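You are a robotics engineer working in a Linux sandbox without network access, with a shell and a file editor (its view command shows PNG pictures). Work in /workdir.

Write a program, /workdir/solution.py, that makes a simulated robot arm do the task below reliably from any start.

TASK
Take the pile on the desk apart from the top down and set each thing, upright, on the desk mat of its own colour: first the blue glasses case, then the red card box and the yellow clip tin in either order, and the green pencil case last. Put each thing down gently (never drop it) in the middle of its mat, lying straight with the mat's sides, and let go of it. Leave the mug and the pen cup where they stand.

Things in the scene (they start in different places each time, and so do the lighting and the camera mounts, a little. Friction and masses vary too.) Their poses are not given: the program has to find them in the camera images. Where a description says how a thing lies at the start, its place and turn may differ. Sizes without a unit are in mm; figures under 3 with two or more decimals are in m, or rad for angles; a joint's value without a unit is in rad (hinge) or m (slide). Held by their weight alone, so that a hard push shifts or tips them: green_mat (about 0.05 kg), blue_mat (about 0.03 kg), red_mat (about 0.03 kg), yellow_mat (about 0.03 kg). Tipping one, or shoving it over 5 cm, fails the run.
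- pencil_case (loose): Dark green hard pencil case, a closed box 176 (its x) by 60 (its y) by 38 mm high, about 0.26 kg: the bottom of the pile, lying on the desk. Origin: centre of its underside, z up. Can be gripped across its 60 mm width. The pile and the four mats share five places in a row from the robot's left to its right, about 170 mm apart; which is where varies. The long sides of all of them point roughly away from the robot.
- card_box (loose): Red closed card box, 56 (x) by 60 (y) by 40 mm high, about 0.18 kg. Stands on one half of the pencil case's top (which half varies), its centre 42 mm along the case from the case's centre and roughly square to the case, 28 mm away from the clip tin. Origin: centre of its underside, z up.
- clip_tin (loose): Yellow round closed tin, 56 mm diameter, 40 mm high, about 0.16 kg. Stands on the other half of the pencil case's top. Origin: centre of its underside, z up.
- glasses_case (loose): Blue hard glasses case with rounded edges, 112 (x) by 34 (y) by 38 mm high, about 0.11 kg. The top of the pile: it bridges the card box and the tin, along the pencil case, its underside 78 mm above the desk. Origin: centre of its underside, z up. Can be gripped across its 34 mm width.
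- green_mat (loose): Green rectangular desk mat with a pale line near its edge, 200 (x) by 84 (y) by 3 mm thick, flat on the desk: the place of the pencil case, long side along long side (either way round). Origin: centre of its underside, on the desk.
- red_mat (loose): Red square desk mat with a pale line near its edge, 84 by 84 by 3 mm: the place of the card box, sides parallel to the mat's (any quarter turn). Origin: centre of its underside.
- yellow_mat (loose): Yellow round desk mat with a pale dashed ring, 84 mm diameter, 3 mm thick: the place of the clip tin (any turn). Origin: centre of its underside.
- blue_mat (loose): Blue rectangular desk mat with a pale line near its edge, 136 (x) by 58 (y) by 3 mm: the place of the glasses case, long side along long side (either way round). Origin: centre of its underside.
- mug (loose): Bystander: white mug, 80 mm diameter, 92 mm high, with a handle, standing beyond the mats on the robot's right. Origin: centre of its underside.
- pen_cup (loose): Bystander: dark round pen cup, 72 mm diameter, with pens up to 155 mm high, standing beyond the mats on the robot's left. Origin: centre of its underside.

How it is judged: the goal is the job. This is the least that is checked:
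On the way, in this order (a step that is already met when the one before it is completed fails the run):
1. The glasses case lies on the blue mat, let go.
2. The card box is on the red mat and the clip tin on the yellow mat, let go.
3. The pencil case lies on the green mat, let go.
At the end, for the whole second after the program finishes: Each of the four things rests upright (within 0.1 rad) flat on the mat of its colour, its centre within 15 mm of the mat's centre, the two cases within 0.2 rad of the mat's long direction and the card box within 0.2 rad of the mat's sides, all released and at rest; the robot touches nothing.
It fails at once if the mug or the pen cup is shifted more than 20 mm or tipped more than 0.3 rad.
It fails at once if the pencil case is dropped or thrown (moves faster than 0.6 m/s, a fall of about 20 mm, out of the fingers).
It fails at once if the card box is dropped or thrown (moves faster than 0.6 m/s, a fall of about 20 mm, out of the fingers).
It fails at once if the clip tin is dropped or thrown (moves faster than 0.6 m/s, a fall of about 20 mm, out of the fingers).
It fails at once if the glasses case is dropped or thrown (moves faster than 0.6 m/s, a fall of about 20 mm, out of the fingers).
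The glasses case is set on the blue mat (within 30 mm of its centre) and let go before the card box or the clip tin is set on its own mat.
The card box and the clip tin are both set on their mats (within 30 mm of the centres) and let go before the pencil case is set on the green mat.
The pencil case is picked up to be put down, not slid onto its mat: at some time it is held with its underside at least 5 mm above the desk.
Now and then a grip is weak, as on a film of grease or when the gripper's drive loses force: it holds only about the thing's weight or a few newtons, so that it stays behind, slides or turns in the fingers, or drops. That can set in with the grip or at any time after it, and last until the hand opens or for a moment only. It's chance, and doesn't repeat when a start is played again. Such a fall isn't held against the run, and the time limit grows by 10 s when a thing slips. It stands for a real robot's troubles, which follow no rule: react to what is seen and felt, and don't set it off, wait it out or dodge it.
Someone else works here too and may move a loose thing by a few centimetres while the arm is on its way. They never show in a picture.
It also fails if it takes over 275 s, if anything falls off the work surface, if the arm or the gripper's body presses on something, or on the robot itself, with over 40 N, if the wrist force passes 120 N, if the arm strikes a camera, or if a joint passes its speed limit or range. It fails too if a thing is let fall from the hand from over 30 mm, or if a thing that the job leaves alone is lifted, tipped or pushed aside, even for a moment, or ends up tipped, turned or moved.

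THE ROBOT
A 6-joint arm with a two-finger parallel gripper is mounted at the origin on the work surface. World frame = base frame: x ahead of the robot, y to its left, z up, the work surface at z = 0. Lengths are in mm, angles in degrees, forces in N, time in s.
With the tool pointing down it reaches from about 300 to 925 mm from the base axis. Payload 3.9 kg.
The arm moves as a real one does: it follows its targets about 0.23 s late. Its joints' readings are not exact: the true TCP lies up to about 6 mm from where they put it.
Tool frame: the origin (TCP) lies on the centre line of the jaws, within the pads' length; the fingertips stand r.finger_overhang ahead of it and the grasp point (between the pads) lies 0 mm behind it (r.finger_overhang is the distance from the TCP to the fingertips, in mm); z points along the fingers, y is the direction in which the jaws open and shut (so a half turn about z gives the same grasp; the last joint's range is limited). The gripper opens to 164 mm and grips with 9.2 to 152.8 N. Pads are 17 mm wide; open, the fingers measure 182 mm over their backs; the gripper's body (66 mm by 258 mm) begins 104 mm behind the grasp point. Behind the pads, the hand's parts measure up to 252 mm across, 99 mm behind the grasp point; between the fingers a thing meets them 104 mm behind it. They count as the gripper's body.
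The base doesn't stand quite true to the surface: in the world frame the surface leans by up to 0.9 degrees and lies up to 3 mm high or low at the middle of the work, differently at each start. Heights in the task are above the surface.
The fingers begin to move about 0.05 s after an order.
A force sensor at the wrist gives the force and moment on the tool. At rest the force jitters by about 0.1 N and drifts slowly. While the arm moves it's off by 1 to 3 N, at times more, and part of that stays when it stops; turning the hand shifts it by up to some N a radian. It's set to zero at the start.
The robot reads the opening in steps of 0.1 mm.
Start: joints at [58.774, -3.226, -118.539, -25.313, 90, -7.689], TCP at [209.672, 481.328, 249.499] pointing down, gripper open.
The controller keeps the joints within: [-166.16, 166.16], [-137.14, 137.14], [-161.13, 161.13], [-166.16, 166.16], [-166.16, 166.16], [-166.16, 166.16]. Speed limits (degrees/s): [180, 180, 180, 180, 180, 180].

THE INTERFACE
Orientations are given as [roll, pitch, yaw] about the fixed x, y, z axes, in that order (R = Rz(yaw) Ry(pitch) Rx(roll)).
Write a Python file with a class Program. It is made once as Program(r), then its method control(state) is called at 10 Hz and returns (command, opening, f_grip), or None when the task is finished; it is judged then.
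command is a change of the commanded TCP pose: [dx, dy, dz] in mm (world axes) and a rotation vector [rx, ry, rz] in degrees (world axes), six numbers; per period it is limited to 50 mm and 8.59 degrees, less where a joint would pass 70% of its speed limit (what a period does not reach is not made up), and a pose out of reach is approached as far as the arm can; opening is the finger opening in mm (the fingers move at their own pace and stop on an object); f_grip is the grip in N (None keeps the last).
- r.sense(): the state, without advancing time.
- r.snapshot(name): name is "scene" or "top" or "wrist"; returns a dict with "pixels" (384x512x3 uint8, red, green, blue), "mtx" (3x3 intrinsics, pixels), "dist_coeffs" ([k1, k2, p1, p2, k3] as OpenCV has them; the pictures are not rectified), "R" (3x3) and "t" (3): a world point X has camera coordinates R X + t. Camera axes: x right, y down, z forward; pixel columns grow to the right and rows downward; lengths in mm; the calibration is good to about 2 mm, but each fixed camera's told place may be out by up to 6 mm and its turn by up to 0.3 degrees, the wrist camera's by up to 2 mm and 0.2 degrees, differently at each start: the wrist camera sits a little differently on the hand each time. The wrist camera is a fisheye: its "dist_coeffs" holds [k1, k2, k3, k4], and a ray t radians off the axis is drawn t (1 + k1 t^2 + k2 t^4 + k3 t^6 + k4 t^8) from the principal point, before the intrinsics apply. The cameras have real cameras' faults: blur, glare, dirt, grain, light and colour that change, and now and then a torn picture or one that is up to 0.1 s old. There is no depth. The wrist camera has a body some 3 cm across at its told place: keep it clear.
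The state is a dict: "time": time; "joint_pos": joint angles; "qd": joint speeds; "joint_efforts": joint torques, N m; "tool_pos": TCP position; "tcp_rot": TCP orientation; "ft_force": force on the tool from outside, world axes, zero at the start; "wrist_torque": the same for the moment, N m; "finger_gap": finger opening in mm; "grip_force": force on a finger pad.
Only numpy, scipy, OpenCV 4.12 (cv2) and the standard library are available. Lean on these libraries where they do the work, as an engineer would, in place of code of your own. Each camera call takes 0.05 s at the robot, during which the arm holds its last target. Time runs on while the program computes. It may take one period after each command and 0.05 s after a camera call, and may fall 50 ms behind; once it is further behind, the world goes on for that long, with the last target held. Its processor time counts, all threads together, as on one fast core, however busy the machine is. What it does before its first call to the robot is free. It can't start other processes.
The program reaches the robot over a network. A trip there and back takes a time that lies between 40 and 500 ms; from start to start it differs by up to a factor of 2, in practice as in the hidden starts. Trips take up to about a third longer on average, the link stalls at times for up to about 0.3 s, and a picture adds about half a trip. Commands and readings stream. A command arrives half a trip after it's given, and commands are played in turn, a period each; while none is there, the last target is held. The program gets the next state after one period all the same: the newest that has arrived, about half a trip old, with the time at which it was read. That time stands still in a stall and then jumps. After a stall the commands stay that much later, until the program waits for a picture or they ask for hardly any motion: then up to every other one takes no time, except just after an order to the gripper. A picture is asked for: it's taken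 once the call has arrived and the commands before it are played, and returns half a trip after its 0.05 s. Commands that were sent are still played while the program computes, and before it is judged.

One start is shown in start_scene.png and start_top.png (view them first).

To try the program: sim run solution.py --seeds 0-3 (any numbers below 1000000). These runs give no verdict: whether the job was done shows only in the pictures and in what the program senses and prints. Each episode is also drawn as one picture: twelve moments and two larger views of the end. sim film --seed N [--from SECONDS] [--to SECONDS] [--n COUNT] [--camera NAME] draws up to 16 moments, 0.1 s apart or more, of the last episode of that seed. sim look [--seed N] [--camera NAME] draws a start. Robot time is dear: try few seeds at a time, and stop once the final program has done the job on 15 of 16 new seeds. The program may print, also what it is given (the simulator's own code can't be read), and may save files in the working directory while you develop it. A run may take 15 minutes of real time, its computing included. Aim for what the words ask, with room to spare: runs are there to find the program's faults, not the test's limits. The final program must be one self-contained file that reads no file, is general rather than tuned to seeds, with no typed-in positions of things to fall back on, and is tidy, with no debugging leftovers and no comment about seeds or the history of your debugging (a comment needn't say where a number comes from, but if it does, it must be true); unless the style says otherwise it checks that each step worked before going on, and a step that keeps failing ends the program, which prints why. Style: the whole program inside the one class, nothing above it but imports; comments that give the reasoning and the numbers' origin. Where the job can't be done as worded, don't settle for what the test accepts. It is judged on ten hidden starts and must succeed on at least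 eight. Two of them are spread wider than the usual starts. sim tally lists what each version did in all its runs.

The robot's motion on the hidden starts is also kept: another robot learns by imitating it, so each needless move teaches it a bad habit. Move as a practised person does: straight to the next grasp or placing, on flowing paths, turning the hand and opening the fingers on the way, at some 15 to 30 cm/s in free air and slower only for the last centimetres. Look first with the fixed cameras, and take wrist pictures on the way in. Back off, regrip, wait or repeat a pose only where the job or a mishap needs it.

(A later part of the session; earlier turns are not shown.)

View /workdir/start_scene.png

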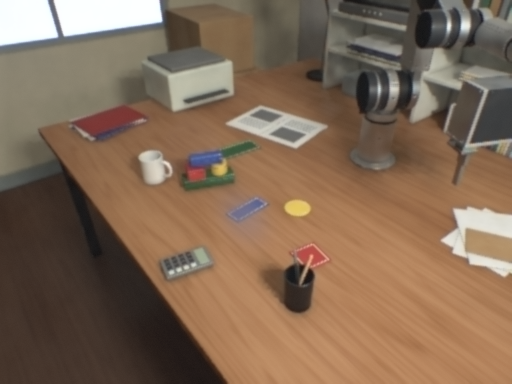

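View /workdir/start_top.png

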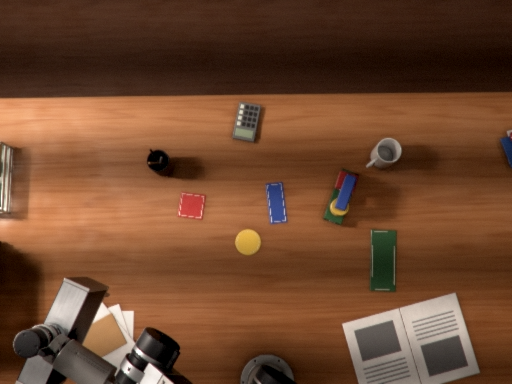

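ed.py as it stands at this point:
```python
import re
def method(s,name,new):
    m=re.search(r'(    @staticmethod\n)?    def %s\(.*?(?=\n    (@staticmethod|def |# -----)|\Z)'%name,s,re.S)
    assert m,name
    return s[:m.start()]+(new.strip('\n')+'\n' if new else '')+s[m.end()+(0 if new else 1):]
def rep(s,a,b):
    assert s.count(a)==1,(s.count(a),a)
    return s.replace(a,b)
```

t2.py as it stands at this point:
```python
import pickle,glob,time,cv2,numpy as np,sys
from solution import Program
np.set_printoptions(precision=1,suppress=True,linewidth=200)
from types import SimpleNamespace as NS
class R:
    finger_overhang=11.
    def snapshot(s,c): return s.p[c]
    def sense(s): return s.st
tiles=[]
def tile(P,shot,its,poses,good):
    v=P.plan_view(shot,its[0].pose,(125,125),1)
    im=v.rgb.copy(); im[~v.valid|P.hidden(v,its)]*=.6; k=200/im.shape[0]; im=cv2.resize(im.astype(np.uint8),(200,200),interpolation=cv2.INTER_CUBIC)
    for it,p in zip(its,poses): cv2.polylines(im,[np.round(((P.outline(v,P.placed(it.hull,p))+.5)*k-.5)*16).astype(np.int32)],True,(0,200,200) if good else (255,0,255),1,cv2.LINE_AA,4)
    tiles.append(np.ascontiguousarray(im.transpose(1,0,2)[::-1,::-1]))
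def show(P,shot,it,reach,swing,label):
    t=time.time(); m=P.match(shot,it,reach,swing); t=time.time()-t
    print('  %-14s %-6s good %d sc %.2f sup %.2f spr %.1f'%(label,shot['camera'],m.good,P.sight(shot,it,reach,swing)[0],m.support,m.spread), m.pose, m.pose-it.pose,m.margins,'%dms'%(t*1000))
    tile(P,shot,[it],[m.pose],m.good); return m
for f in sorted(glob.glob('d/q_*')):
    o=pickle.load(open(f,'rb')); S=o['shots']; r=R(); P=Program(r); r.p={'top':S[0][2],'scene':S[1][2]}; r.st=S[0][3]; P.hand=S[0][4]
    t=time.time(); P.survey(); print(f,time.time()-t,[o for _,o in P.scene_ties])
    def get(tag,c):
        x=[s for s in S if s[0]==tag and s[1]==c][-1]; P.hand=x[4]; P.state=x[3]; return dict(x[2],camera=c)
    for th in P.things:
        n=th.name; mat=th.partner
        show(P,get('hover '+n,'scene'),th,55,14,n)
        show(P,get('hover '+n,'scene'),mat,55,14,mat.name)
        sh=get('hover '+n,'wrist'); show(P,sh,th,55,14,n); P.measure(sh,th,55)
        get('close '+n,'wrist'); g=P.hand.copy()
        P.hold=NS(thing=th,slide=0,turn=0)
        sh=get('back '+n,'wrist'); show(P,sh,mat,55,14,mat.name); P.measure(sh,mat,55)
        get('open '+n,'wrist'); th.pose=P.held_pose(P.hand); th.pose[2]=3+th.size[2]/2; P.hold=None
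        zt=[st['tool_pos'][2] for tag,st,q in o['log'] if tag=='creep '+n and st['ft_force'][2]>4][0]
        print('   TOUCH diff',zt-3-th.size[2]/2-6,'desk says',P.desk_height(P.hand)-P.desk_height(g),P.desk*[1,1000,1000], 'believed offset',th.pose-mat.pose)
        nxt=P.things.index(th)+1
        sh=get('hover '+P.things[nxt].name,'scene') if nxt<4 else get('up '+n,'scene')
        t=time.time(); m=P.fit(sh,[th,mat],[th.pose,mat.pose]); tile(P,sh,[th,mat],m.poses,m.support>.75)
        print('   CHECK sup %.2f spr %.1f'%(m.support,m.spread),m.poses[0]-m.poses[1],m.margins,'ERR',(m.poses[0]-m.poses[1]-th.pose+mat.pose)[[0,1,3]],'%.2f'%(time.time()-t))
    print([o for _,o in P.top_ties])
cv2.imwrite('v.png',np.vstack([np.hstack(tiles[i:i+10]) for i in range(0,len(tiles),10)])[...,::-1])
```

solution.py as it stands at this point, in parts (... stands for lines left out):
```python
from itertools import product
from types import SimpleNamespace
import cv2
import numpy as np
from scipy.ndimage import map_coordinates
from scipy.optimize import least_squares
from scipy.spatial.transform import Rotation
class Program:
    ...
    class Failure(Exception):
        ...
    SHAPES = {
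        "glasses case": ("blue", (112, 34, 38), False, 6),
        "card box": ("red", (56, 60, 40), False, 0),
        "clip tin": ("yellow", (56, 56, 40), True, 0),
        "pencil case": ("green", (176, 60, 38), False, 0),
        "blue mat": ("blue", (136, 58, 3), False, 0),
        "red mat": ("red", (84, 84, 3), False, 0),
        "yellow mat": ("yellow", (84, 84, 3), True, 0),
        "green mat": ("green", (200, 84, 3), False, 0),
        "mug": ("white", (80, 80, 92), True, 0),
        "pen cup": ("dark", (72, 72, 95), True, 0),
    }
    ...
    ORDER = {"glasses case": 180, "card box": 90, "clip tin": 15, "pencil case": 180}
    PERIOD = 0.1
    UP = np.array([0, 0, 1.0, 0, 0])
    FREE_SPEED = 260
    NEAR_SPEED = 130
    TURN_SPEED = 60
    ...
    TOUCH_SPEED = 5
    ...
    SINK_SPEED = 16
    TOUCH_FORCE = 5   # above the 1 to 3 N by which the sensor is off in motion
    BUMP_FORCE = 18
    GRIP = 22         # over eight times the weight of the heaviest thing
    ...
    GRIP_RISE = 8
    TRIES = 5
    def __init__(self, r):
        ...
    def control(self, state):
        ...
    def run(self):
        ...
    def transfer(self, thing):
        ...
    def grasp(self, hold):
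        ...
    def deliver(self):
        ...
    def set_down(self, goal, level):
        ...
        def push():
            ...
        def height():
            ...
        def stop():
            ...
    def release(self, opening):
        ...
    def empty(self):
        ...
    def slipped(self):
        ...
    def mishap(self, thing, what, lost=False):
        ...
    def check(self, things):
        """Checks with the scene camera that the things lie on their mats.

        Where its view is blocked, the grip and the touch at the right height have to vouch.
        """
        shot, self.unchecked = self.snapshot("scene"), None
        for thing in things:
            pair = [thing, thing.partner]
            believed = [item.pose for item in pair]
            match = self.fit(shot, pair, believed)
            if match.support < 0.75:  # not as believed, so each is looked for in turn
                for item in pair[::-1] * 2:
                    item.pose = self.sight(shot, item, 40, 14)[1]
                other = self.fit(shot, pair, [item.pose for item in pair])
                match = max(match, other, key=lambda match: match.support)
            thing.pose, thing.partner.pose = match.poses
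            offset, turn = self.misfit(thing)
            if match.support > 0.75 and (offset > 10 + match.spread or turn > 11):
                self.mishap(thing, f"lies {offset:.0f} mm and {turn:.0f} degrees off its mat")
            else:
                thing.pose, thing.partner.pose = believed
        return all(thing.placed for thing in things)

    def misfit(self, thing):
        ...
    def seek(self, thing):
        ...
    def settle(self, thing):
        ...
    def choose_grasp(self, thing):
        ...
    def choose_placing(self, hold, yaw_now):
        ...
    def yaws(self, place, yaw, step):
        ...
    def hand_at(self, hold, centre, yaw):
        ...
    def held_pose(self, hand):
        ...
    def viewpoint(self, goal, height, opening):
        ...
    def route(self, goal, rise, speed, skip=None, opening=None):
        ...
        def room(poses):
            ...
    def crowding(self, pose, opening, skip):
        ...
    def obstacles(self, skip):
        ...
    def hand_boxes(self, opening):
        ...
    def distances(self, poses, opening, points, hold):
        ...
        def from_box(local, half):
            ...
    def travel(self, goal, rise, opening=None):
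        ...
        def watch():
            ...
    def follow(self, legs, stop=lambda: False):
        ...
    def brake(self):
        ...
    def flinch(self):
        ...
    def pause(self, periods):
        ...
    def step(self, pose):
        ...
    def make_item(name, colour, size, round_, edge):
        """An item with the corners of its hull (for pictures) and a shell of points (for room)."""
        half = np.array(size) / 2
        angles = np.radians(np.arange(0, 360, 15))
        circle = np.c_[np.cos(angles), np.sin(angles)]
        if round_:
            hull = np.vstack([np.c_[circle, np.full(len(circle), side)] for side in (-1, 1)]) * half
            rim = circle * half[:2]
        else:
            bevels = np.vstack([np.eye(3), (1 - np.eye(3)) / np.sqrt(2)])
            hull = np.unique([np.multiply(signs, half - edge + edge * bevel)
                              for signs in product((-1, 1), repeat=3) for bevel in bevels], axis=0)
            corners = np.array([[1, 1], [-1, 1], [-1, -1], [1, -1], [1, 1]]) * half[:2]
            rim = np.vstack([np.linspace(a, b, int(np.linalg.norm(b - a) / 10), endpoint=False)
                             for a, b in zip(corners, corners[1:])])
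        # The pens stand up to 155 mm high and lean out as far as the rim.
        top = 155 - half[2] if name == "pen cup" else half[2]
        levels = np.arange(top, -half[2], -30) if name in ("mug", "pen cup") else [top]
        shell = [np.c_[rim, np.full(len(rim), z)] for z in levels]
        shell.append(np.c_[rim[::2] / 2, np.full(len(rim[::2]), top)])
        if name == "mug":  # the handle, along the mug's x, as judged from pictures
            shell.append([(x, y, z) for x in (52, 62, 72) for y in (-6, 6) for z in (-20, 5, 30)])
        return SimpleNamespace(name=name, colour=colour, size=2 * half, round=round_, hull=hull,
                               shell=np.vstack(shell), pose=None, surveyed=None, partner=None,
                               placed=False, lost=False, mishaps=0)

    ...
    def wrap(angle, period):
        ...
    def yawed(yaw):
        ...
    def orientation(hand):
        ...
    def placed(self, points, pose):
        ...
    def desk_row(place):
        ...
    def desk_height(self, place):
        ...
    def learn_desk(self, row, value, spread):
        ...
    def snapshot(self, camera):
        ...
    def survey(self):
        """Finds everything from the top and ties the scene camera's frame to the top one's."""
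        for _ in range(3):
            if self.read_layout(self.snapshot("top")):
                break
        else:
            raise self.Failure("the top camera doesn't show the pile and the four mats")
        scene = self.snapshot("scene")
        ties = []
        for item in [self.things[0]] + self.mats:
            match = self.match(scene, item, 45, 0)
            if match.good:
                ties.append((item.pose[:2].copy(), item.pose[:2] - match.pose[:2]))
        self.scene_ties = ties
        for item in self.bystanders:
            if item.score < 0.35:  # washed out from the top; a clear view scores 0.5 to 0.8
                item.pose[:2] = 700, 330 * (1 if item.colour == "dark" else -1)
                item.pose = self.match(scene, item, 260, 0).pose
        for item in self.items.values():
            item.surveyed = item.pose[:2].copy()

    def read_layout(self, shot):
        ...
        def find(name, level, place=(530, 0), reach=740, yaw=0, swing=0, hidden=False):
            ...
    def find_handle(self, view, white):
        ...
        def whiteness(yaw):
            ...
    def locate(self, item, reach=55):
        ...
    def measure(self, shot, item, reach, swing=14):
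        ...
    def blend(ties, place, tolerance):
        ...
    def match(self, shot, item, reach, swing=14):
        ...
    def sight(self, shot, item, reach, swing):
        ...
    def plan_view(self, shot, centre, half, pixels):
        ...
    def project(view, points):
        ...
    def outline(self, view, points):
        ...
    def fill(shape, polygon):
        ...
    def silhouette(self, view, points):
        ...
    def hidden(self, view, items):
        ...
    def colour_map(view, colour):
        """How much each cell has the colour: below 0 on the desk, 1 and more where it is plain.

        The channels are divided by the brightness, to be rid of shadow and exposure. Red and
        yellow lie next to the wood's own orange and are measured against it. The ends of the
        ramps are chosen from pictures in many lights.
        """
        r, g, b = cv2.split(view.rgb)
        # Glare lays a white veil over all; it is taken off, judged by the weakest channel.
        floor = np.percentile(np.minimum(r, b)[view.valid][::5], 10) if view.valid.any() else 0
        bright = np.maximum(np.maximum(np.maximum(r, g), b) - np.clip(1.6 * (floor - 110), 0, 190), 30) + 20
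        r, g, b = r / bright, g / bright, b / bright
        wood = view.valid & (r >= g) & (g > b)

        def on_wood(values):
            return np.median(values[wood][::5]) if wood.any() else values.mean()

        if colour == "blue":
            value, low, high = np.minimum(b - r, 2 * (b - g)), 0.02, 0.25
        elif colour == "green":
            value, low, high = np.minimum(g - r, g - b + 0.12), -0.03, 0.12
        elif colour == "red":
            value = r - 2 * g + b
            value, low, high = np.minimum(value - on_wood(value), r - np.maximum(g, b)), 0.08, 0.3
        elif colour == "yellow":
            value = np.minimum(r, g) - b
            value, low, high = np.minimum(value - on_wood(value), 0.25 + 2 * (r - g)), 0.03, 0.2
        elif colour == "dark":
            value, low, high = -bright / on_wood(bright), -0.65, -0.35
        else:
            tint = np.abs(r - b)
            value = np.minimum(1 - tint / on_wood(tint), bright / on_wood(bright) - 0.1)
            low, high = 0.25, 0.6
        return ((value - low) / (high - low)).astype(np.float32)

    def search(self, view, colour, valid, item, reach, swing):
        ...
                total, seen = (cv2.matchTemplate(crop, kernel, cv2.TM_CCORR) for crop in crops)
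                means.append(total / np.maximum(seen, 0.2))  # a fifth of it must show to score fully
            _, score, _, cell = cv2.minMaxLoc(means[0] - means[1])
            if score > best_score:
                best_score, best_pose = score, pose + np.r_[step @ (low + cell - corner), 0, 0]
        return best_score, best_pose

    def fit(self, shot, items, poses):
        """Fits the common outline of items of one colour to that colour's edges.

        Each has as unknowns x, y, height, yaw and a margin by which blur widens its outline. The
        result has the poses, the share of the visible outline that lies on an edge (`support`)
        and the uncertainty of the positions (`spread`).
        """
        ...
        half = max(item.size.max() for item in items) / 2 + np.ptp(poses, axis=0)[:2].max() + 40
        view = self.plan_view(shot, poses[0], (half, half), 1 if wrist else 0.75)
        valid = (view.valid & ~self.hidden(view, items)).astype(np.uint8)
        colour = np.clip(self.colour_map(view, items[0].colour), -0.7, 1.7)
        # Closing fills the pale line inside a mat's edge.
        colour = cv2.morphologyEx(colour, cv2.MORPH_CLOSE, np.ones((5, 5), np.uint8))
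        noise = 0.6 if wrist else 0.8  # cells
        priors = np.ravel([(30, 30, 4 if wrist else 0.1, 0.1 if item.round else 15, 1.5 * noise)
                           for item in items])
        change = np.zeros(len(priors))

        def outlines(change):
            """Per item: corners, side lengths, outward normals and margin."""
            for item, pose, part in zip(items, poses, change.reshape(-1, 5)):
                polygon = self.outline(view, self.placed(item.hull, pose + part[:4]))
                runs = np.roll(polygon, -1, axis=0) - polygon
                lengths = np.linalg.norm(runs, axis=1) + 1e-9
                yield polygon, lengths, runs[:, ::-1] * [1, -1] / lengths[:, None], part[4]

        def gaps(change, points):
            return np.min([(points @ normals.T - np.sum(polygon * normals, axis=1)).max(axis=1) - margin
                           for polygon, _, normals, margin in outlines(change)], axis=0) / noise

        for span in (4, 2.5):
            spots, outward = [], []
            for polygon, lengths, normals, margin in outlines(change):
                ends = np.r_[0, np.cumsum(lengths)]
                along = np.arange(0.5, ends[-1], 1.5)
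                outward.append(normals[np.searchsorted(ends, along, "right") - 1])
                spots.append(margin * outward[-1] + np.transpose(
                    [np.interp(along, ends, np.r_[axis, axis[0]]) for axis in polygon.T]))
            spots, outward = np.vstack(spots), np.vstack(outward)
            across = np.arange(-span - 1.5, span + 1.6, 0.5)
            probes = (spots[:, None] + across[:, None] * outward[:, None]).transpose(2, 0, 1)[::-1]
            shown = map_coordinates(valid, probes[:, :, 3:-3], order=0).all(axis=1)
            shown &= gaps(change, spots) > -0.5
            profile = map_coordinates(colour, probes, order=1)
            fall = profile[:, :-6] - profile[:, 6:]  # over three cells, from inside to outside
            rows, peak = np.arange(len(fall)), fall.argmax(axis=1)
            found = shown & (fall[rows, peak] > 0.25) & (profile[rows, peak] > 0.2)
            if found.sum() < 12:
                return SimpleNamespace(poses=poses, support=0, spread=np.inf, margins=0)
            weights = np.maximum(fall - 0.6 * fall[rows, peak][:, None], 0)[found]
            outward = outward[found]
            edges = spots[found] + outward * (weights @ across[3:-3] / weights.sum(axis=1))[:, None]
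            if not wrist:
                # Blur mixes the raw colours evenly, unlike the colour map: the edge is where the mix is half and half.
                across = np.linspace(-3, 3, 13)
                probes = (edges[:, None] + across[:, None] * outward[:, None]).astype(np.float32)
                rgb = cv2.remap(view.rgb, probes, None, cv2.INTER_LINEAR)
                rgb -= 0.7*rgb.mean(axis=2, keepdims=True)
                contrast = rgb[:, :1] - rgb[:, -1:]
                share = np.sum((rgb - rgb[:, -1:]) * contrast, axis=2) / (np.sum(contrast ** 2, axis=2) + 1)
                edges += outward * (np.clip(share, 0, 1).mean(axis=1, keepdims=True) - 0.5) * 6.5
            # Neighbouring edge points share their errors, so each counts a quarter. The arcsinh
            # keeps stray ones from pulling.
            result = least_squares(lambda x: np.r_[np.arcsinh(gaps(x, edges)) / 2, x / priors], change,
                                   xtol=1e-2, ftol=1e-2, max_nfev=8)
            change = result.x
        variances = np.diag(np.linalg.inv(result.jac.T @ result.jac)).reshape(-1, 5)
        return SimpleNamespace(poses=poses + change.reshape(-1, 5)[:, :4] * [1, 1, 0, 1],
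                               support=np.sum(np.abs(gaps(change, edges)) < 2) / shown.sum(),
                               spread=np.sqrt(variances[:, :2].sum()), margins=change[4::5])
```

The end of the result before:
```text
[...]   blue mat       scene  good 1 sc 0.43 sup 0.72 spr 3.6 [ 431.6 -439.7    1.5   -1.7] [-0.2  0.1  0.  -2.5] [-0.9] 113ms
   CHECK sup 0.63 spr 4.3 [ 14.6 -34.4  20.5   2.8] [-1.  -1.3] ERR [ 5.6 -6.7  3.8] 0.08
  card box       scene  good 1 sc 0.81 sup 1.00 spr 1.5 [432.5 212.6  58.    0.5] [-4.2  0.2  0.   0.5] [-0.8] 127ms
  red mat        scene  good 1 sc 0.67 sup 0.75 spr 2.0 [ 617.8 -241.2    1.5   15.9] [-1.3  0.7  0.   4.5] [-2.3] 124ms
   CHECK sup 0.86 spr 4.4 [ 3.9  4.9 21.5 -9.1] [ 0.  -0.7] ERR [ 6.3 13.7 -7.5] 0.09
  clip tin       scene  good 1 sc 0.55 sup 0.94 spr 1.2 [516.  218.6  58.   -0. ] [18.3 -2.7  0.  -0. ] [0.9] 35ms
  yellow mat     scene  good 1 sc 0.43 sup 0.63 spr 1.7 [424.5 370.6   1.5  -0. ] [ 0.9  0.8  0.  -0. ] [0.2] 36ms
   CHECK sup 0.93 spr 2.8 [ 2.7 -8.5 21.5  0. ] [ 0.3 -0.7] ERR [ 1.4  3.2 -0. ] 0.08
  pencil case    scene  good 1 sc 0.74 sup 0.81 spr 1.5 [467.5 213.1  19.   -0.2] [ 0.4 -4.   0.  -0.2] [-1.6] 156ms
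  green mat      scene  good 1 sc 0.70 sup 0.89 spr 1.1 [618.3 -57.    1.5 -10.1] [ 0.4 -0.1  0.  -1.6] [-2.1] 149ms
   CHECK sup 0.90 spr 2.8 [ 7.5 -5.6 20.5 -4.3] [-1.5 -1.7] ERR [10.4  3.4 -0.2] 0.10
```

```bash
cd /workdir; python3 - <<'E'
from ed import *
s=open('s0.py').read()
s=rep(s,'''    def fit(self, shot, items, poses):''','''    def fit(self, shot, items, poses, margin=None):''')
s=rep(s,'''        priors = np.ravel([(30, 30, 4 if wrist else 0.1, 0.1 if item.round else 15, 1.5 * noise)
                           for item in items])
''','''        known = margin is not None
        priors = np.ravel([(30, 30, 4 if wrist else 0.1, 0.1 if item.round else 15, 0.25 if known else 2)
                           for item in items])
''')
s=rep(s,"lengths[:, None], part[4]\n","lengths[:, None], part[4] + (margin if known else 0)\n")
s=rep(s,'''.max(axis=1) - margin
                           for polygon, _, normals, margin in''','''.max(axis=1) - extra
                           for polygon, _, normals, extra in''')
s=rep(s,"for polygon, lengths, normals, margin in","for polygon, lengths, normals, extra in")
s=rep(s,"spots.append(margin *","spots.append(extra *")
s=rep(s,"margins=change[4::5])","margin=change[4])")
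s=rep(s,"margins=0)","margin=0)")
s=rep(s,'''                ties.append((item.pose[:2].copy(), item.pose[:2] - match.pose[:2]))
''','''                ties.append((item.pose[:2].copy(), item.pose[:2] - match.pose[:2]))
                item.margin = match.margin
''')
s=rep(s,"placed=False, lost","margin=None, placed=False, lost")
s=rep(s,"self.fit(shot, pair, believed)","self.fit(shot, pair, believed, pair[1].margin)")
s=rep(s,"self.fit(shot, pair, [item.pose for item in pair])","self.fit(shot, pair, [item.pose for item in pair], pair[1].margin)")
open('solution.py','w').write(s)
t=open('t2.py').read().replace('m.margins','round(m.margin,1)').replace("[th.pose,mat.pose])","[th.pose,mat.pose],mat.margin)")
open('t2.py','w').write(t)
E
OMP_NUM_THREADS=1 python3 t2.py | cut -c1-150 | grep -v TOUCH
```

```text
d/q_14234.pkl 0.8781037330627441 [array([15.8,  7. ]), array([17. ,  8.8]), array([11.9, 20. ]), array([22.1,  4.3]), array([16.7,  8.5])]
  glasses case   scene  good 1 sc 0.71 sup 1.00 spr 1.9 [ 488.4 -194.3   97.     0.1] [0.6 0.6 0.  2.2] -1.4 86ms
  blue mat       scene  good 1 sc 0.59 sup 0.83 spr 1.4 [527.1  39.2   1.5 -12. ] [-0.1  0.7  0.   0.7] -1.7 102ms
  glasses case   wrist  good 0 sc 0.11 sup 0.58 spr 0.7 [ 485.2 -191.2   97.    -1.8] [-2.5  3.6  0.   0.3] 0.5 80ms
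  blue mat       wrist  good 0 sc 0.00 sup 0.00 spr inf [474.1 -14.5   1.5 -26.8] [-53.1 -52.9   0.  -14. ] 0 97ms
   CHECK sup 0.88 spr 2.7 [ 5.3 -2.6 20.5 -4.2] 0.0 ERR [ 8.4 -4.2  1. ] 0.09
  card box       scene  good 1 sc 0.79 sup 1.00 spr 1.7 [ 531.5 -192.2   58.    -0.1] [ 3.1 -0.2  0.  -0.1] -0.5 97ms
  red mat        scene  good 1 sc 0.65 sup 0.88 spr 1.3 [445.5 245.6   1.5  -6.9] [ 1.1 -0.8  0.   1.2] -1.4 148ms
  card box       wrist  good 0 sc 0.05 sup 0.12 spr 29.9 [ 527.1 -223.6   58.    -4.8] [ -1.3 -31.6   0.   -4.8] 1.8 51ms
  red mat        wrist  good 0 sc 0.00 sup 0.00 spr inf [391.  193.2   1.5 -22.1] [-53.4 -53.2   0.  -14. ] 0 93ms
   CHECK sup 0.83 spr 2.7 [ 7.1  4.7 21.5 -4.8] 0.1 ERR [ 3.6  6.9 -2.9] 0.12
  clip tin       scene  good 1 sc 0.51 sup 0.86 spr 2.2 [ 446.5 -186.1   58.     0. ] [12.7 14.5  0.   0. ] 1.3 38ms
  yellow mat     scene  good 1 sc 0.35 sup 0.69 spr 3.4 [ 455.6 -417.6    1.5   -0. ] [16.4 17.6  0.  -0. ] 0.5 39ms
  clip tin       wrist  good 0 sc 0.27 sup 0.20 spr 2.0 [ 442.7 -231.9   58.     0. ] [  8.8 -31.3   0.    0. ] 1.1 44ms
  yellow mat     wrist  good 0 sc 0.33 sup 0.24 spr 1.4 [ 450.5 -488.7    1.5   -0. ] [ 11.2 -53.5   0.    0. ] -1.1 48ms
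   CHECK sup 0.62 spr 7.1 [ 12.9 -19.1  21.5   0. ] 0.1 ERR [ 12.3 -17.8   0. ] 0.09
  pencil case    scene  good 1 sc 0.72 sup 0.98 spr 1.5 [ 487.1 -189.2   19.    -1.5] [5.9 7.1 0.  5.5] -1.9 122ms
  green mat      scene  good 1 sc 0.74 sup 0.86 spr 0.9 [655.7 151.4   1.5   7.5] [0.4 1.  0.  1.9] -1.9 158ms
  pencil case    wrist  good 0 sc 0.08 sup 0.28 spr 30.2 [ 440.7 -187.5   19.    -2. ] [-40.5   8.8   0.    5. ] 0.0 139ms
  green mat      wrist  good 0 sc 0.13 sup 0.27 spr 30.2 [628.5 108.2   1.5   3.9] [-26.7 -42.2   0.   -1.8] -0.0 154ms
   CHECK sup 0.84 spr 2.5 [ 9.7 -2.9 20.5 -2.8] 0.0 ERR [ 8.9 -0.6 -3.2] 0.09
[]
d/q_2090.pkl 0.9479787349700928 [array([ 8.1, -4.1]), array([ 4.9, -8.7]), array([ -1.8, -21.3]), array([ -1.8, -21.3]), array([ -1. , -13.7])]
  glasses case   scene  good 1 sc 0.74 sup 0.92 spr 1.2 [475.8 272.3  97.  -28.8] [-1.  -2.   0.   0.5] -1.6 132ms
  blue mat       scene  good 1 sc 0.57 sup 0.81 spr 1.2 [640.4 108.9   1.5  -9.7] [-1.  -0.9  0.  -1.2] -2.1 134ms
  glasses case   wrist  good 1 sc 0.83 sup 1.00 spr 0.5 [466.9 277.   97.  -29. ] [-9.8  2.7  0.   0.3] -0.5 114ms
  blue mat       wrist  good 1 sc 0.83 sup 1.00 spr 0.6 [650.5 104.7   1.5  -8.5] [19.  -7.7  0.   0.1] -0.3 122ms
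   CHECK sup 0.86 spr 2.4 [-8.   4.  20.5  0.4] 0.1 ERR [-1.6  0.6 -2.1] 0.09
  card box       scene  good 1 sc 0.83 sup 1.00 spr 1.1 [430.2 297.   58.  -26.9] [-0.1 -3.3  0.  -5.9] -0.8 93ms
  red mat        scene  good 1 sc 0.64 sup 0.84 spr 2.1 [ 441.6 -302.1    1.5   -8.3] [ 1.2  1.7  0.  -8.2] -1.3 100ms
  card box       wrist  good 1 sc 0.83 sup 1.00 spr 0.7 [429.4 298.3  58.  -26.3] [-1.  -2.   0.  -5.3] 0.0 85ms
  red mat        wrist  good 1 sc 0.83 sup 1.00 spr 0.7 [ 444.  -309.     1.5    3.2] [ 3.6 -5.2  0.   3.4] 0.4 129ms
   CHECK sup 0.85 spr 4.2 [ 0.1  2.6 21.5 -3.4] 0.0 ERR [-3.8  2.  -0.2] 0.08
  clip tin       scene  good 1 sc 0.61 sup 0.92 spr 1.3 [499.6 257.4  58.  -21. ] [-9.5  0.6  0.  -0. ] 1.1 35ms
  yellow mat     scene  good 1 sc 0.49 sup 0.83 spr 1.7 [492.8  98.6   1.5  -0. ] [ 2.9  2.5  0.  -0. ] -0.6 44ms
  clip tin       wrist  good 1 sc 0.69 sup 0.99 spr 0.8 [500.6 256.4  58.  -21. ] [-8.5 -0.4  0.  -0. ] 0.0 31ms
  yellow mat     wrist  good 0 sc 0.00 sup 0.00 spr inf [436.6 117.8   1.5  -0. ] [-53.3  21.8   0.    0. ] 0 26ms
   CHECK sup 0.59 spr 3.8 [ 4.  -0.6 21.5  0. ] 0.0 ERR [-2.  -0.6 -0. ] 0.08
  pencil case    scene  good 1 sc 0.80 sup 0.99 spr 0.9 [463.7 278.2  19.  -30.1] [-6.1 -0.4  0.  -2.1] -2.0 159ms
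  green mat      scene  good 1 sc 0.65 sup 0.84 spr 1.5 [419.6 -85.5   1.5 -12. ] [-0.2  0.1  0.  -0.9] -2.0 171ms
  pencil case    wrist  good 1 sc 0.91 sup 1.00 spr 0.6 [464.7 278.1  19.  -29.5] [-5.1 -0.4  0.  -1.5] -0.7 174ms
  green mat      wrist  good 1 sc 0.65 sup 0.98 spr 0.9 [421.3 -82.7   1.5 -10.5] [1.5 2.8 0.  0.6] -0.7 162ms
   CHECK sup 0.85 spr 3.0 [ 9.8  1.6 20.5  0.7] -0.1 ERR [-0.8  2.9  2.1] 0.07
[array([-9.8,  2.7]), array([ 9.1, -5.1]), array([-6.2, -2.5]), array([-5.7,  1.8])]
d/q_21558.pkl 1.0012826919555664 [array([-3.3, -6.7]), array([ -7.8, -15. ]), array([ -3.5, -12.9]), array([ -9.1, -11.8]), array([-2.3, -7.5])]
  glasses case   scene  good 1 sc 0.72 sup 0.85 spr 1.5 [468.9 204.7  97.   -2.2] [-0.6 -0.4  0.  -0.7] -1.5 111ms
  blue mat       scene  good 1 sc 0.44 sup 0.73 spr 3.5 [ 432.3 -440.1    1.5   -0.6] [ 0.6 -0.3  0.  -1.1] -1.1 122ms
  glasses case   wrist  good 1 sc 0.83 sup 0.95 spr 0.5 [469.3 214.4  97.   -1.7] [-0.1  9.4  0.  -0.3] -0.5 159ms
  blue mat       wrist  good 1 sc 0.88 sup 0.99 spr 0.5 [ 422.9 -412.7    1.5    1. ] [-8.7 17.7  0.   0.5] -0.4 126ms
   CHECK sup 0.62 spr 4.2 [ 14.8 -34.   20.5   4.2] -0.0 ERR [ 5.9 -6.2  5.2] 0.09
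  card box       scene  good 1 sc 0.80 sup 1.00 spr 1.5 [431.7 212.1  58.    0.8] [-5.3 -1.   0.   0.8] -0.8 120ms
  red mat        scene  good 1 sc 0.68 sup 0.76 spr 1.9 [ 621.7 -241.9    1.5   14.8] [1.  1.4 0.  2.8] -2.0 110ms
  card box       wrist  good 1 sc 0.87 sup 0.98 spr 0.6 [430.9 211.6  58.    0.9] [-6.1 -1.5  0.   0.9] -0.2 34ms
  red mat        wrist  good 1 sc 0.86 sup 1.00 spr 0.5 [ 622.4 -243.4    1.5   11.6] [ 1.8 -0.1  0.  -0.4] 0.7 124ms
   CHECK sup 0.85 spr 3.8 [ 1.  -7.4 21.5  1.5] 0.2 ERR [3.3 1.5 3.1] 0.08
  clip tin       scene  good 1 sc 0.55 sup 0.85 spr 1.4 [517.2 221.1  58.   -0. ] [19.2 -0.9  0.  -0. ] 1.3 43ms
  yellow mat     scene  good 0 sc 0.43 sup 0.57 spr 2.1 [424.4 371.    1.5  -0. ] [ 1.4  1.   0.  -0. ] 0.5 40ms
  clip tin       wrist  good 1 sc 0.81 sup 0.91 spr 0.6 [515.3 214.1  58.    0. ] [17.4 -7.8  0.   0. ] 0.3 31ms
  yellow mat     wrist  good 1 sc 0.79 sup 1.00 spr 0.6 [422.5 372.    1.5  -0. ] [-0.5  2.   0.  -0. ] 1.2 48ms
   CHECK sup 0.88 spr 2.4 [ 1.6 -9.4 21.5  0. ] 0.0 ERR [ 0.2  2.2 -0. ] 0.06
  pencil case    scene  good 1 sc 0.74 sup 0.90 spr 1.4 [468.3 212.8  19.   -0.3] [ 0.9 -5.   0.  -0.3] -1.9 143ms
  green mat      scene  good 1 sc 0.70 sup 0.89 spr 1.1 [617.5 -55.7   1.5  -9.9] [ 0.4 -0.6  0.  -1.3] -2.0 141ms
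  pencil case    wrist  good 1 sc 0.94 sup 0.99 spr 0.6 [473.5 214.3  19.    0.6] [ 6.  -3.4  0.   0.6] -0.8 136ms
  green mat      wrist  good 1 sc 0.81 sup 0.98 spr 0.7 [618.9 -55.    1.5  -8. ] [1.7 0.1 0.  0.6] -0.4 154ms
   CHECK sup 0.90 spr 2.3 [ 7.9 -8.9 20.5 -3.9] -0.0 ERR [10.8  0.2  0.1] 0.08
[array([-0.1,  9.4]), array([-8.8, 27.1]), array([1.6, 9.4]), array([-0.5, 11.5]), array([2.7, 9.7])]
```

```bash
cd /workdir; cat > t3.py <<'E'
exec(open('t2.py').read().split('def tile')[0])
rows=[]
for f in sorted(glob.glob('d/q_*')):
    o=pickle.load(open(f,'rb')); S=o['shots']; r=R(); P=Program(r); r.p={'top':S[0][2],'scene':S[1][2]}; r.st=S[0][3]; P.hand=S[0][4]; P.survey()
    for tag,c,n in (('hover clip tin','scene','yellow mat'),('hover pencil case','scene','yellow mat'),('hover clip tin','scene','clip tin')):
        x=[s for s in S if s[0]==tag and s[1]==c][-1]; v=P.plan_view(dict(x[2],camera=c),P.items[n].pose,(100,100),.75)
        r_,g,b=cv2.split(v.rgb); br=v.rgb.max(2)+20; r_,g,b=r_/br,g/br,b/br
        fs=[P.colour_map(v,'yellow')]+[(z-np.median(z)-.03)/k for z,k in ((2*g-r_-b,.25),(1.5*g-.5*r_-b,.21))]
        rows.append(np.hstack([cv2.resize(i,(150,150),interpolation=cv2.INTER_NEAREST) for i in [v.rgb.astype(np.uint8)]+[np.dstack([np.clip(z*100+70,0,255)]*3).astype(np.uint8) for z in fs]]))
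cv2.imwrite('v.png',np.vstack([np.hstack(rows[i:i+3]) for i in (0,3,6)])[...,::-1])
E
python3 t3.py
```

View /workdir/v.png

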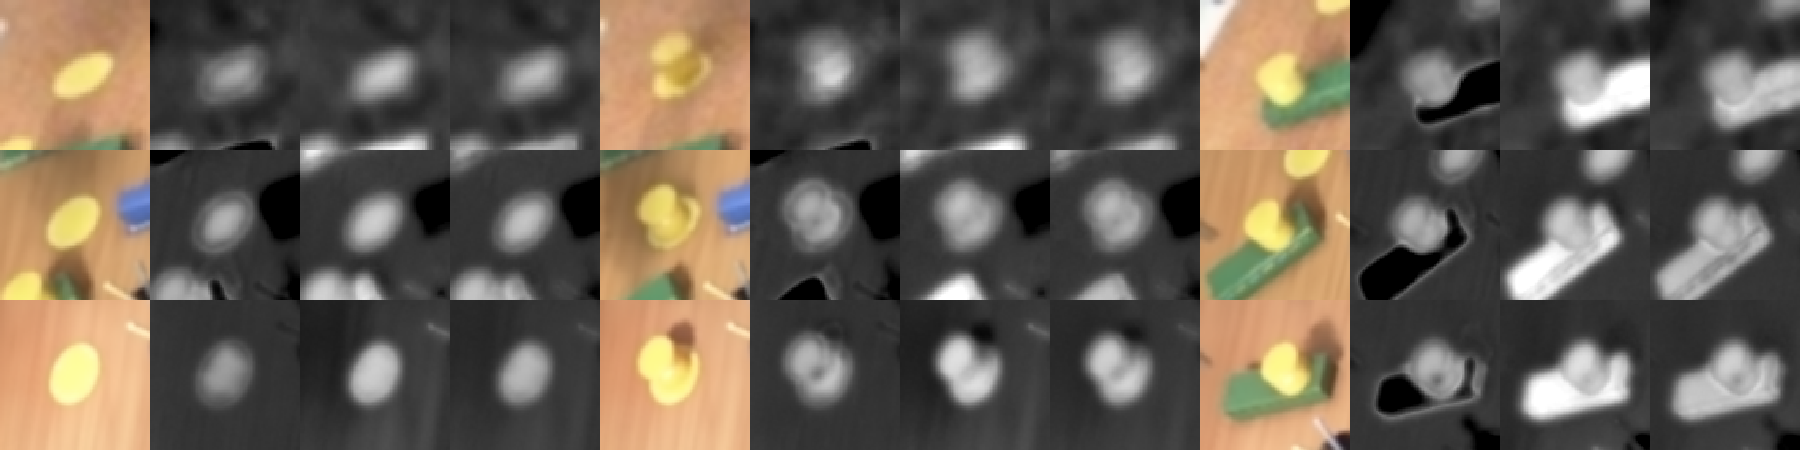

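```bash
cd /workdir; python3 - <<'E'
from ed import *
s=open('solution.py').read()
s=rep(s,'''            value = np.minimum(r, g) - b
            value, low, high = np.minimum(value - on_wood(value), 0.25 + 2 * (r - g)), 0.03, 0.2
''','''            value = 2 * g - r - b  # green has this too, but no red
            value, low, high = np.minimum(value - on_wood(value), 0.4 + 2.2 * (r - g)), 0.04, 0.27
''')
open('solution.py','w').write(s)
E
OMP_NUM_THREADS=1 python3 t2.py | cut -c1-150 | grep -A3 -E "clip tin  *scene" ; OMP_NUM_THREADS=1 python3 t2.py | grep CHECK
cat > wrap.txt <<'E'


import pickle as _pk, time as _tm
_Base = Program
class Program(_Base):
    def __init__(s, r):
        super().__init__(r); s.log=[]; s.shots=[]; s.calls=[]; s.ev=[]
    def say(s,*a):
        s.ev.append('%.1f '%s.state['time']+' '.join(np.array2string(x,precision=1,suppress_small=True) if isinstance(x,np.ndarray) else '%.2f'%x if isinstance(x,float) else str(x) for x in a))
    def snapshot(s,c):
        p=super().snapshot(c); p['i']=len(s.shots)
        s.shots.append(dict(shot=p,state=s.state,hand=s.hand.copy())); return p
    def dump(s):
        import copy
        return _pk.dumps((s.items,s.hold,s.hand,s.state,s.desk,s.top_ties,s.scene_ties))
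    def match(s,shot,item,reach,swing=14):
        s.calls.append(('match',shot['i'],item.name,reach,swing,s.dump()))
        m=super().match(shot,item,reach,swing)
        if len(s.log)>1 and (not m.good or shot['camera']!='wrist' or np.linalg.norm(m.pose[:2]-item.pose[:2])>12 or m.support<.85): s.say('match',shot['camera'],item.name,m.good,float(m.support),float(m.spread),m.pose-item.pose)
        return m
    def fit(s,shot,items,poses,margin=None):
        m=super().fit(shot,items,poses,margin)
        if len(items)==2:
            s.calls.append(('check',shot['i'],items[0].name,poses,margin,s.dump()))
            s.say('check',items[0].name,float(m.support),float(m.spread),(np.array(m.poses[0])-m.poses[1])[[0,1]],float(s.wrap(m.poses[0][3]-m.poses[1][3],s.ORDER[items[0].name])))
        return m
    def grasp(s,h):
        if h.pitch or h.slide or h.cost>2 or h.opening-h.width<50: s.say('grasp',h.thing.name,h.grasp,h.slide,float(h.opening),float(h.cost))
        return (yield from super().grasp(h))
    def learn_desk(s,row,v,sp):
        s.say('touch',float(v-row@s.desk)); super().learn_desk(row,v,sp)
    def control(s,st):
        s.log.append((dict(st),s.hand,s.opening,s.hold and s.hold.thing.name))
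        INJECT
        try: out=super().control(st)
        except Exception:
            import traceback; traceback.print_exc(); print(traceback.format_exc()); out=None
        if out is None:
            tag='%d'%abs(s.shots[0]['shot']['t'][0]*1000)
            print(tag,' | '.join(s.ev)); print('ties',np.round([o for _,o in s.top_ties]).tolist())
            _pk.dump(dict(log=s.log,shots=s.shots,calls=s.calls,end=s.dump()),open('/workdir/d/r_%s.pkl'%tag,'wb'))
        return out
E
cat > dev.sh <<'E'
(cat solution.py; sed "s/INJECT/${INJ:-pass}/" wrap.txt) > dev.py; sim run dev.py --seeds $1
E
bash dev.sh 0-1
```

```text
  clip tin       scene  good 1 sc 0.58 sup 0.90 spr 2.0 [ 449.1 -185.8   58.     0. ] [15.3 14.8  0.   0. ] 0.7 20ms
  yellow mat     scene  good 1 sc 0.57 sup 1.00 spr 2.4 [ 440.8 -437.     1.5   -0. ] [ 1.6 -1.7  0.   0. ] 0.5 44ms
  clip tin       wrist  good 0 sc 0.13 sup 0.15 spr 2.1 [ 436.2 -253.6   58.     0. ] [  2.4 -53.    0.    0. ] -2.2 32ms
  yellow mat     wrist  good 0 sc 0.31 sup 0.21 spr 1.7 [ 449.6 -492.1    1.5   -0. ] [ 10.4 -56.8   0.   -0. ] -1.7 48ms
--
  clip tin       scene  good 1 sc 0.55 sup 0.89 spr 1.2 [503.4 261.7  58.  -28. ] [-6.3  0.3  0.   0. ] 1.0 32ms
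  yellow mat     scene  good 1 sc 0.68 sup 1.00 spr 1.3 [489.9  98.6   1.5   0. ] [ 1.7  1.1  0.  -0. ] -0.2 36ms
  clip tin       wrist  good 1 sc 0.85 sup 0.75 spr 0.8 [501.3 258.   58.  -28. ] [-8.4 -3.4  0.   0. ] 0.7 31ms
  yellow mat     wrist  good 0 sc 0.03 sup 0.00 spr inf [456.6  44.1   1.5   0. ] [-31.6 -53.4   0.    0. ] 0 33ms
--
  clip tin       scene  good 1 sc 0.42 sup 0.85 spr 1.3 [515.7 220.3  58.    0. ] [0.7 7.2 0.  0. ] 1.3 55ms
  yellow mat     scene  good 1 sc 0.76 sup 1.00 spr 1.1 [423.8 370.8   1.5   0. ] [ 0.2 -0.   0.  -0. ] 0.0 41ms
  clip tin       wrist  good 1 sc 0.84 sup 0.84 spr 0.6 [515.5 215.7  58.    0. ] [0.5 2.6 0.  0. ] 0.7 30ms
  yellow mat     wrist  good 1 sc 0.90 sup 1.00 spr 0.5 [422.5 372.1   1.5  -0. ] [-1.   1.2  0.  -0. ] 0.8 66ms
   CHECK sup 0.86 spr 2.7 [ 4.9 -2.3 20.5 -4.7] 0.1 ERR [ 8.  -3.9  0.5] 0.08
   CHECK sup 0.83 spr 2.7 [ 7.2  4.6 21.5 -4.8] 0.1 ERR [ 3.7  6.8 -3. ] 0.10
   CHECK sup 0.98 spr 4.9 [ 3.2 -6.3 21.5 -0. ] -0.0 ERR [ 2.4 -5.1 -0. ] 0.09
   CHECK sup 0.84 spr 2.5 [ 9.8 -2.9 20.5 -2.8] 0.0 ERR [ 9.  -0.7 -3.1] 0.09
   CHECK sup 0.86 spr 2.3 [-8.   3.9 20.5  0.4] 0.1 ERR [-1.6  0.4 -2.1] 0.08
   CHECK sup 0.85 spr 4.2 [ 0.1  2.7 21.5 -4. ] 0.0 ERR [-3.8  2.  -0.8] 0.07
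   CHECK sup 0.96 spr 2.8 [ 3.5 -3.9 21.5 -0. ] 0.0 ERR [-4.3 -2.4 -0. ] 0.07
   CHECK sup 0.85 spr 2.9 [ 9.9  1.6 20.5  0.6] -0.1 ERR [-0.7  3.   2.1] 0.10
   CHECK sup 0.64 spr 4.1 [ 14.  -34.3  20.5   3.8] -0.0 ERR [ 5.  -6.5  4.8] 0.09
   CHECK sup 0.85 spr 3.8 [ 0.8 -7.5 21.5  0.8] 0.2 ERR [3.1 1.4 2.4] 0.09
   CHECK sup 0.91 spr 2.3 [ 1.4 -6.6 21.5 -0. ] 0.0 ERR [ 0.   5.2 -0. ] 0.07
   CHECK sup 0.90 spr 2.3 [ 7.9 -8.9 20.5 -3.9] -0.0 ERR [10.8  0.2  0.1] 0.09
seed 0: ran (61.84 s, 0.52 s of it while the program computed)
  peaks (forces smoothed over 0.04 s; joint_speed as a share of its limit): {'wrist_N': 41.31, 'joint_speed': 0.24}
  printed:
    Done: all four things are on their mats.
    14234 5.6 match wrist glasses case False 0.53 0.75 [-2.4  3.4  0.   0.2] | 5.6 match wrist blue mat False 0.00 inf [-26.2 -29.4   0.    0. ] | 5.6 match wrist yellow mat False 0.00 inf [ 22.  -31.8   0.    0. ] | 6.4 match scene glasses case True 1.00 1.90 [1.1 1.4 0.  2.3] | 11.4 match wrist blue mat False 0.00 inf [-53.9  -3.1   0.   -7. ] | 11.4 match wrist red mat False 0.00 inf [-27.8 -31.3   0.  -14. ] | 11.4 match wrist green mat False 0.20 5.49 [-11.8  17.3   0.   -0.6] | 12.2 match scene blue mat True 0.82 1.42 [-0.3  0.4  0.   0.7] | 15.4 touch 1.98 | 18.3 check glasses case 0.88 2.73 [ 3.5 -3.2] -2.47 | 19.0 match wrist card box False 0.00 inf [-23.5 -38.2   0.   14. ] | 19.0 match wrist yellow mat False 0.00 inf [-22.3   3.4   0.    0. ] | 19.7 match scene card box True 0.98 1.73 [ 4.   1.4  0.  -3.2] | 25.6 match wrist red mat False 0.00 inf [-53.9   5.9   0.  -14. ] | 25.6 match wrist green mat True 0.77 2.30 [-0.2  9.3  0.   0.5] | 26.4 match scene red mat True 0.68 1.60 [-4.9  2.2  0.  18.1] | 29.9 touch 1.24 | 33.8 check card box 0.82 2.70 [-2.1  6.2] -3.38 | 34.5 match wrist clip tin False 0.21 1.49 [46.9 49.2  0.   0. ] | 34.5 match wrist yellow mat False 0.00 inf [-29.8 -36.4   0.    0. ] | 35.2 match scene clip tin True 0.88 2.04 [17.5 18.1  0.  -0.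 ] | 40.4 match wrist yellow mat False 0.06 3.50 [-37.   55.6   0.   -0. ] | 41.2 match scene yellow mat True 1.00 2.37 [ 1.7  0.3  0.  -0. ] | 44.2 touch 2.28 | 47.0 check clip tin 0.93 4.99 [-5.   8.1] -5.01 | 47.8 match wrist pencil case False 0.32 30.14 [-52.9   0.1   0.    5. ] | 48.5 match scene pencil case True 0.98 1.40 [7.1 7.  0.  5. ] | 54.2 match wrist green mat False 0.00 inf [-12.  -17.9   0.    0. ] | 54.9 match scene green mat True 0.84 1.05 [-0.6 -2.7  0.   0.4] | 58.0 touch 2.39 | 60.2 check glasses case 0.79 30.84 [ 3.  -7.8] 1.77 | 60.2 check card box 0.81 2.76 [ 3.6 10.4] -6.53 | 60.2 check clip tin 1.00 6.30 [-2.6  8.7] -5.01 | 60.2 check pencil case 0.80 2.36 [7.2 5.2] 0.06
    ties [[-0.0, 9.0]]
seed 1: ran (65.22 s, 0.76 s of it while the program computed)
  peaks (forces smoothed over 0.04 s; joint_speed as a share of its limit): {'wrist_N': 27.03, 'joint_speed': 0.69}
  printed:
    51.1 s: the pencil case lies 44 mm and 2 degrees off its mat.
    Done: all four things are on their mats.
    38159 4.9 match wrist yellow mat False 0.00 inf [-33.8 -35.6   0.    0. ] | 13.4 touch 1.70 | 16.5 check glasses case 0.85 4.55 [2.7 6.2] -1.42 | 25.8 touch 3.48 | 28.8 check card box 0.86 2.59 [-4.1  7.1] -10.09 | 37.3 touch 0.37 | 40.1 check clip tin 0.95 5.29 [ 2.1 -2.7] -0.56 | 40.6 match wrist pencil case True 0.70 4.21 [-25.2  -5.2   0.    5. ] | 40.6 grasp pencil case [605.2 -66.   26.4  19.  -45. ] 0 116.00 5.88 | 45.6 match wrist green mat False 0.48 6.29 [-11.5  -7.3   0.    0.7] | 46.2 match scene green mat True 0.76 1.61 [-2.7 -3.   0.   1.3] | 49.1 touch 1.66 | 51.1 check glasses case 0.82 4.63 [2.5 6.1] -1.54 | 51.1 check card box 0.88 6.11 [5.6 9.7] -9.27 | 51.1 check clip tin 1.00 3.89 [-0.4  1.6] -0.56 | 51.1 check pencil case 0.70 3.98 [-7.4 -8.8] -1.33 | 51.1 check pencil case 0.84 1.89 [ 5.9 43.3] 1.79 | 54.4 match wrist pencil case True 0.83 3.21 [ 1.4 -0.8  0.  -1.9] | 54.4 grasp pencil case [672.9 265.5  28.7  -2.1  35. ] 15 96.00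 10.22 | 58.5 match wrist green mat True 1.00 2.43 [-22.1  33.4   0.   -0. ] | 61.6 touch -0.79 | 63.6 check glasses case 0.87 4.60 [2.8 6.5] -1.88 | 63.6 check card box 0.82 2.68 [-4.9  5.5] -9.34 | 63.6 check clip tin 0.00 inf [0. 0.] -0.56 | 63.6 check clip tin 0.00 inf [23.6 -7.8] -0.56 | 63.6 check pencil case 0.83 2.69 [ 4.  -5.1] 1.26
    ties [[6.0, -5.0], [8.0, -9.0], [10.0, -4.0], [8.0, -7.0]]
seed 0 drawn, picture: /workdir/pics/film_7_0.png
seed 1 drawn, picture: /workdir/pics/film_7_1.png
2 run
```

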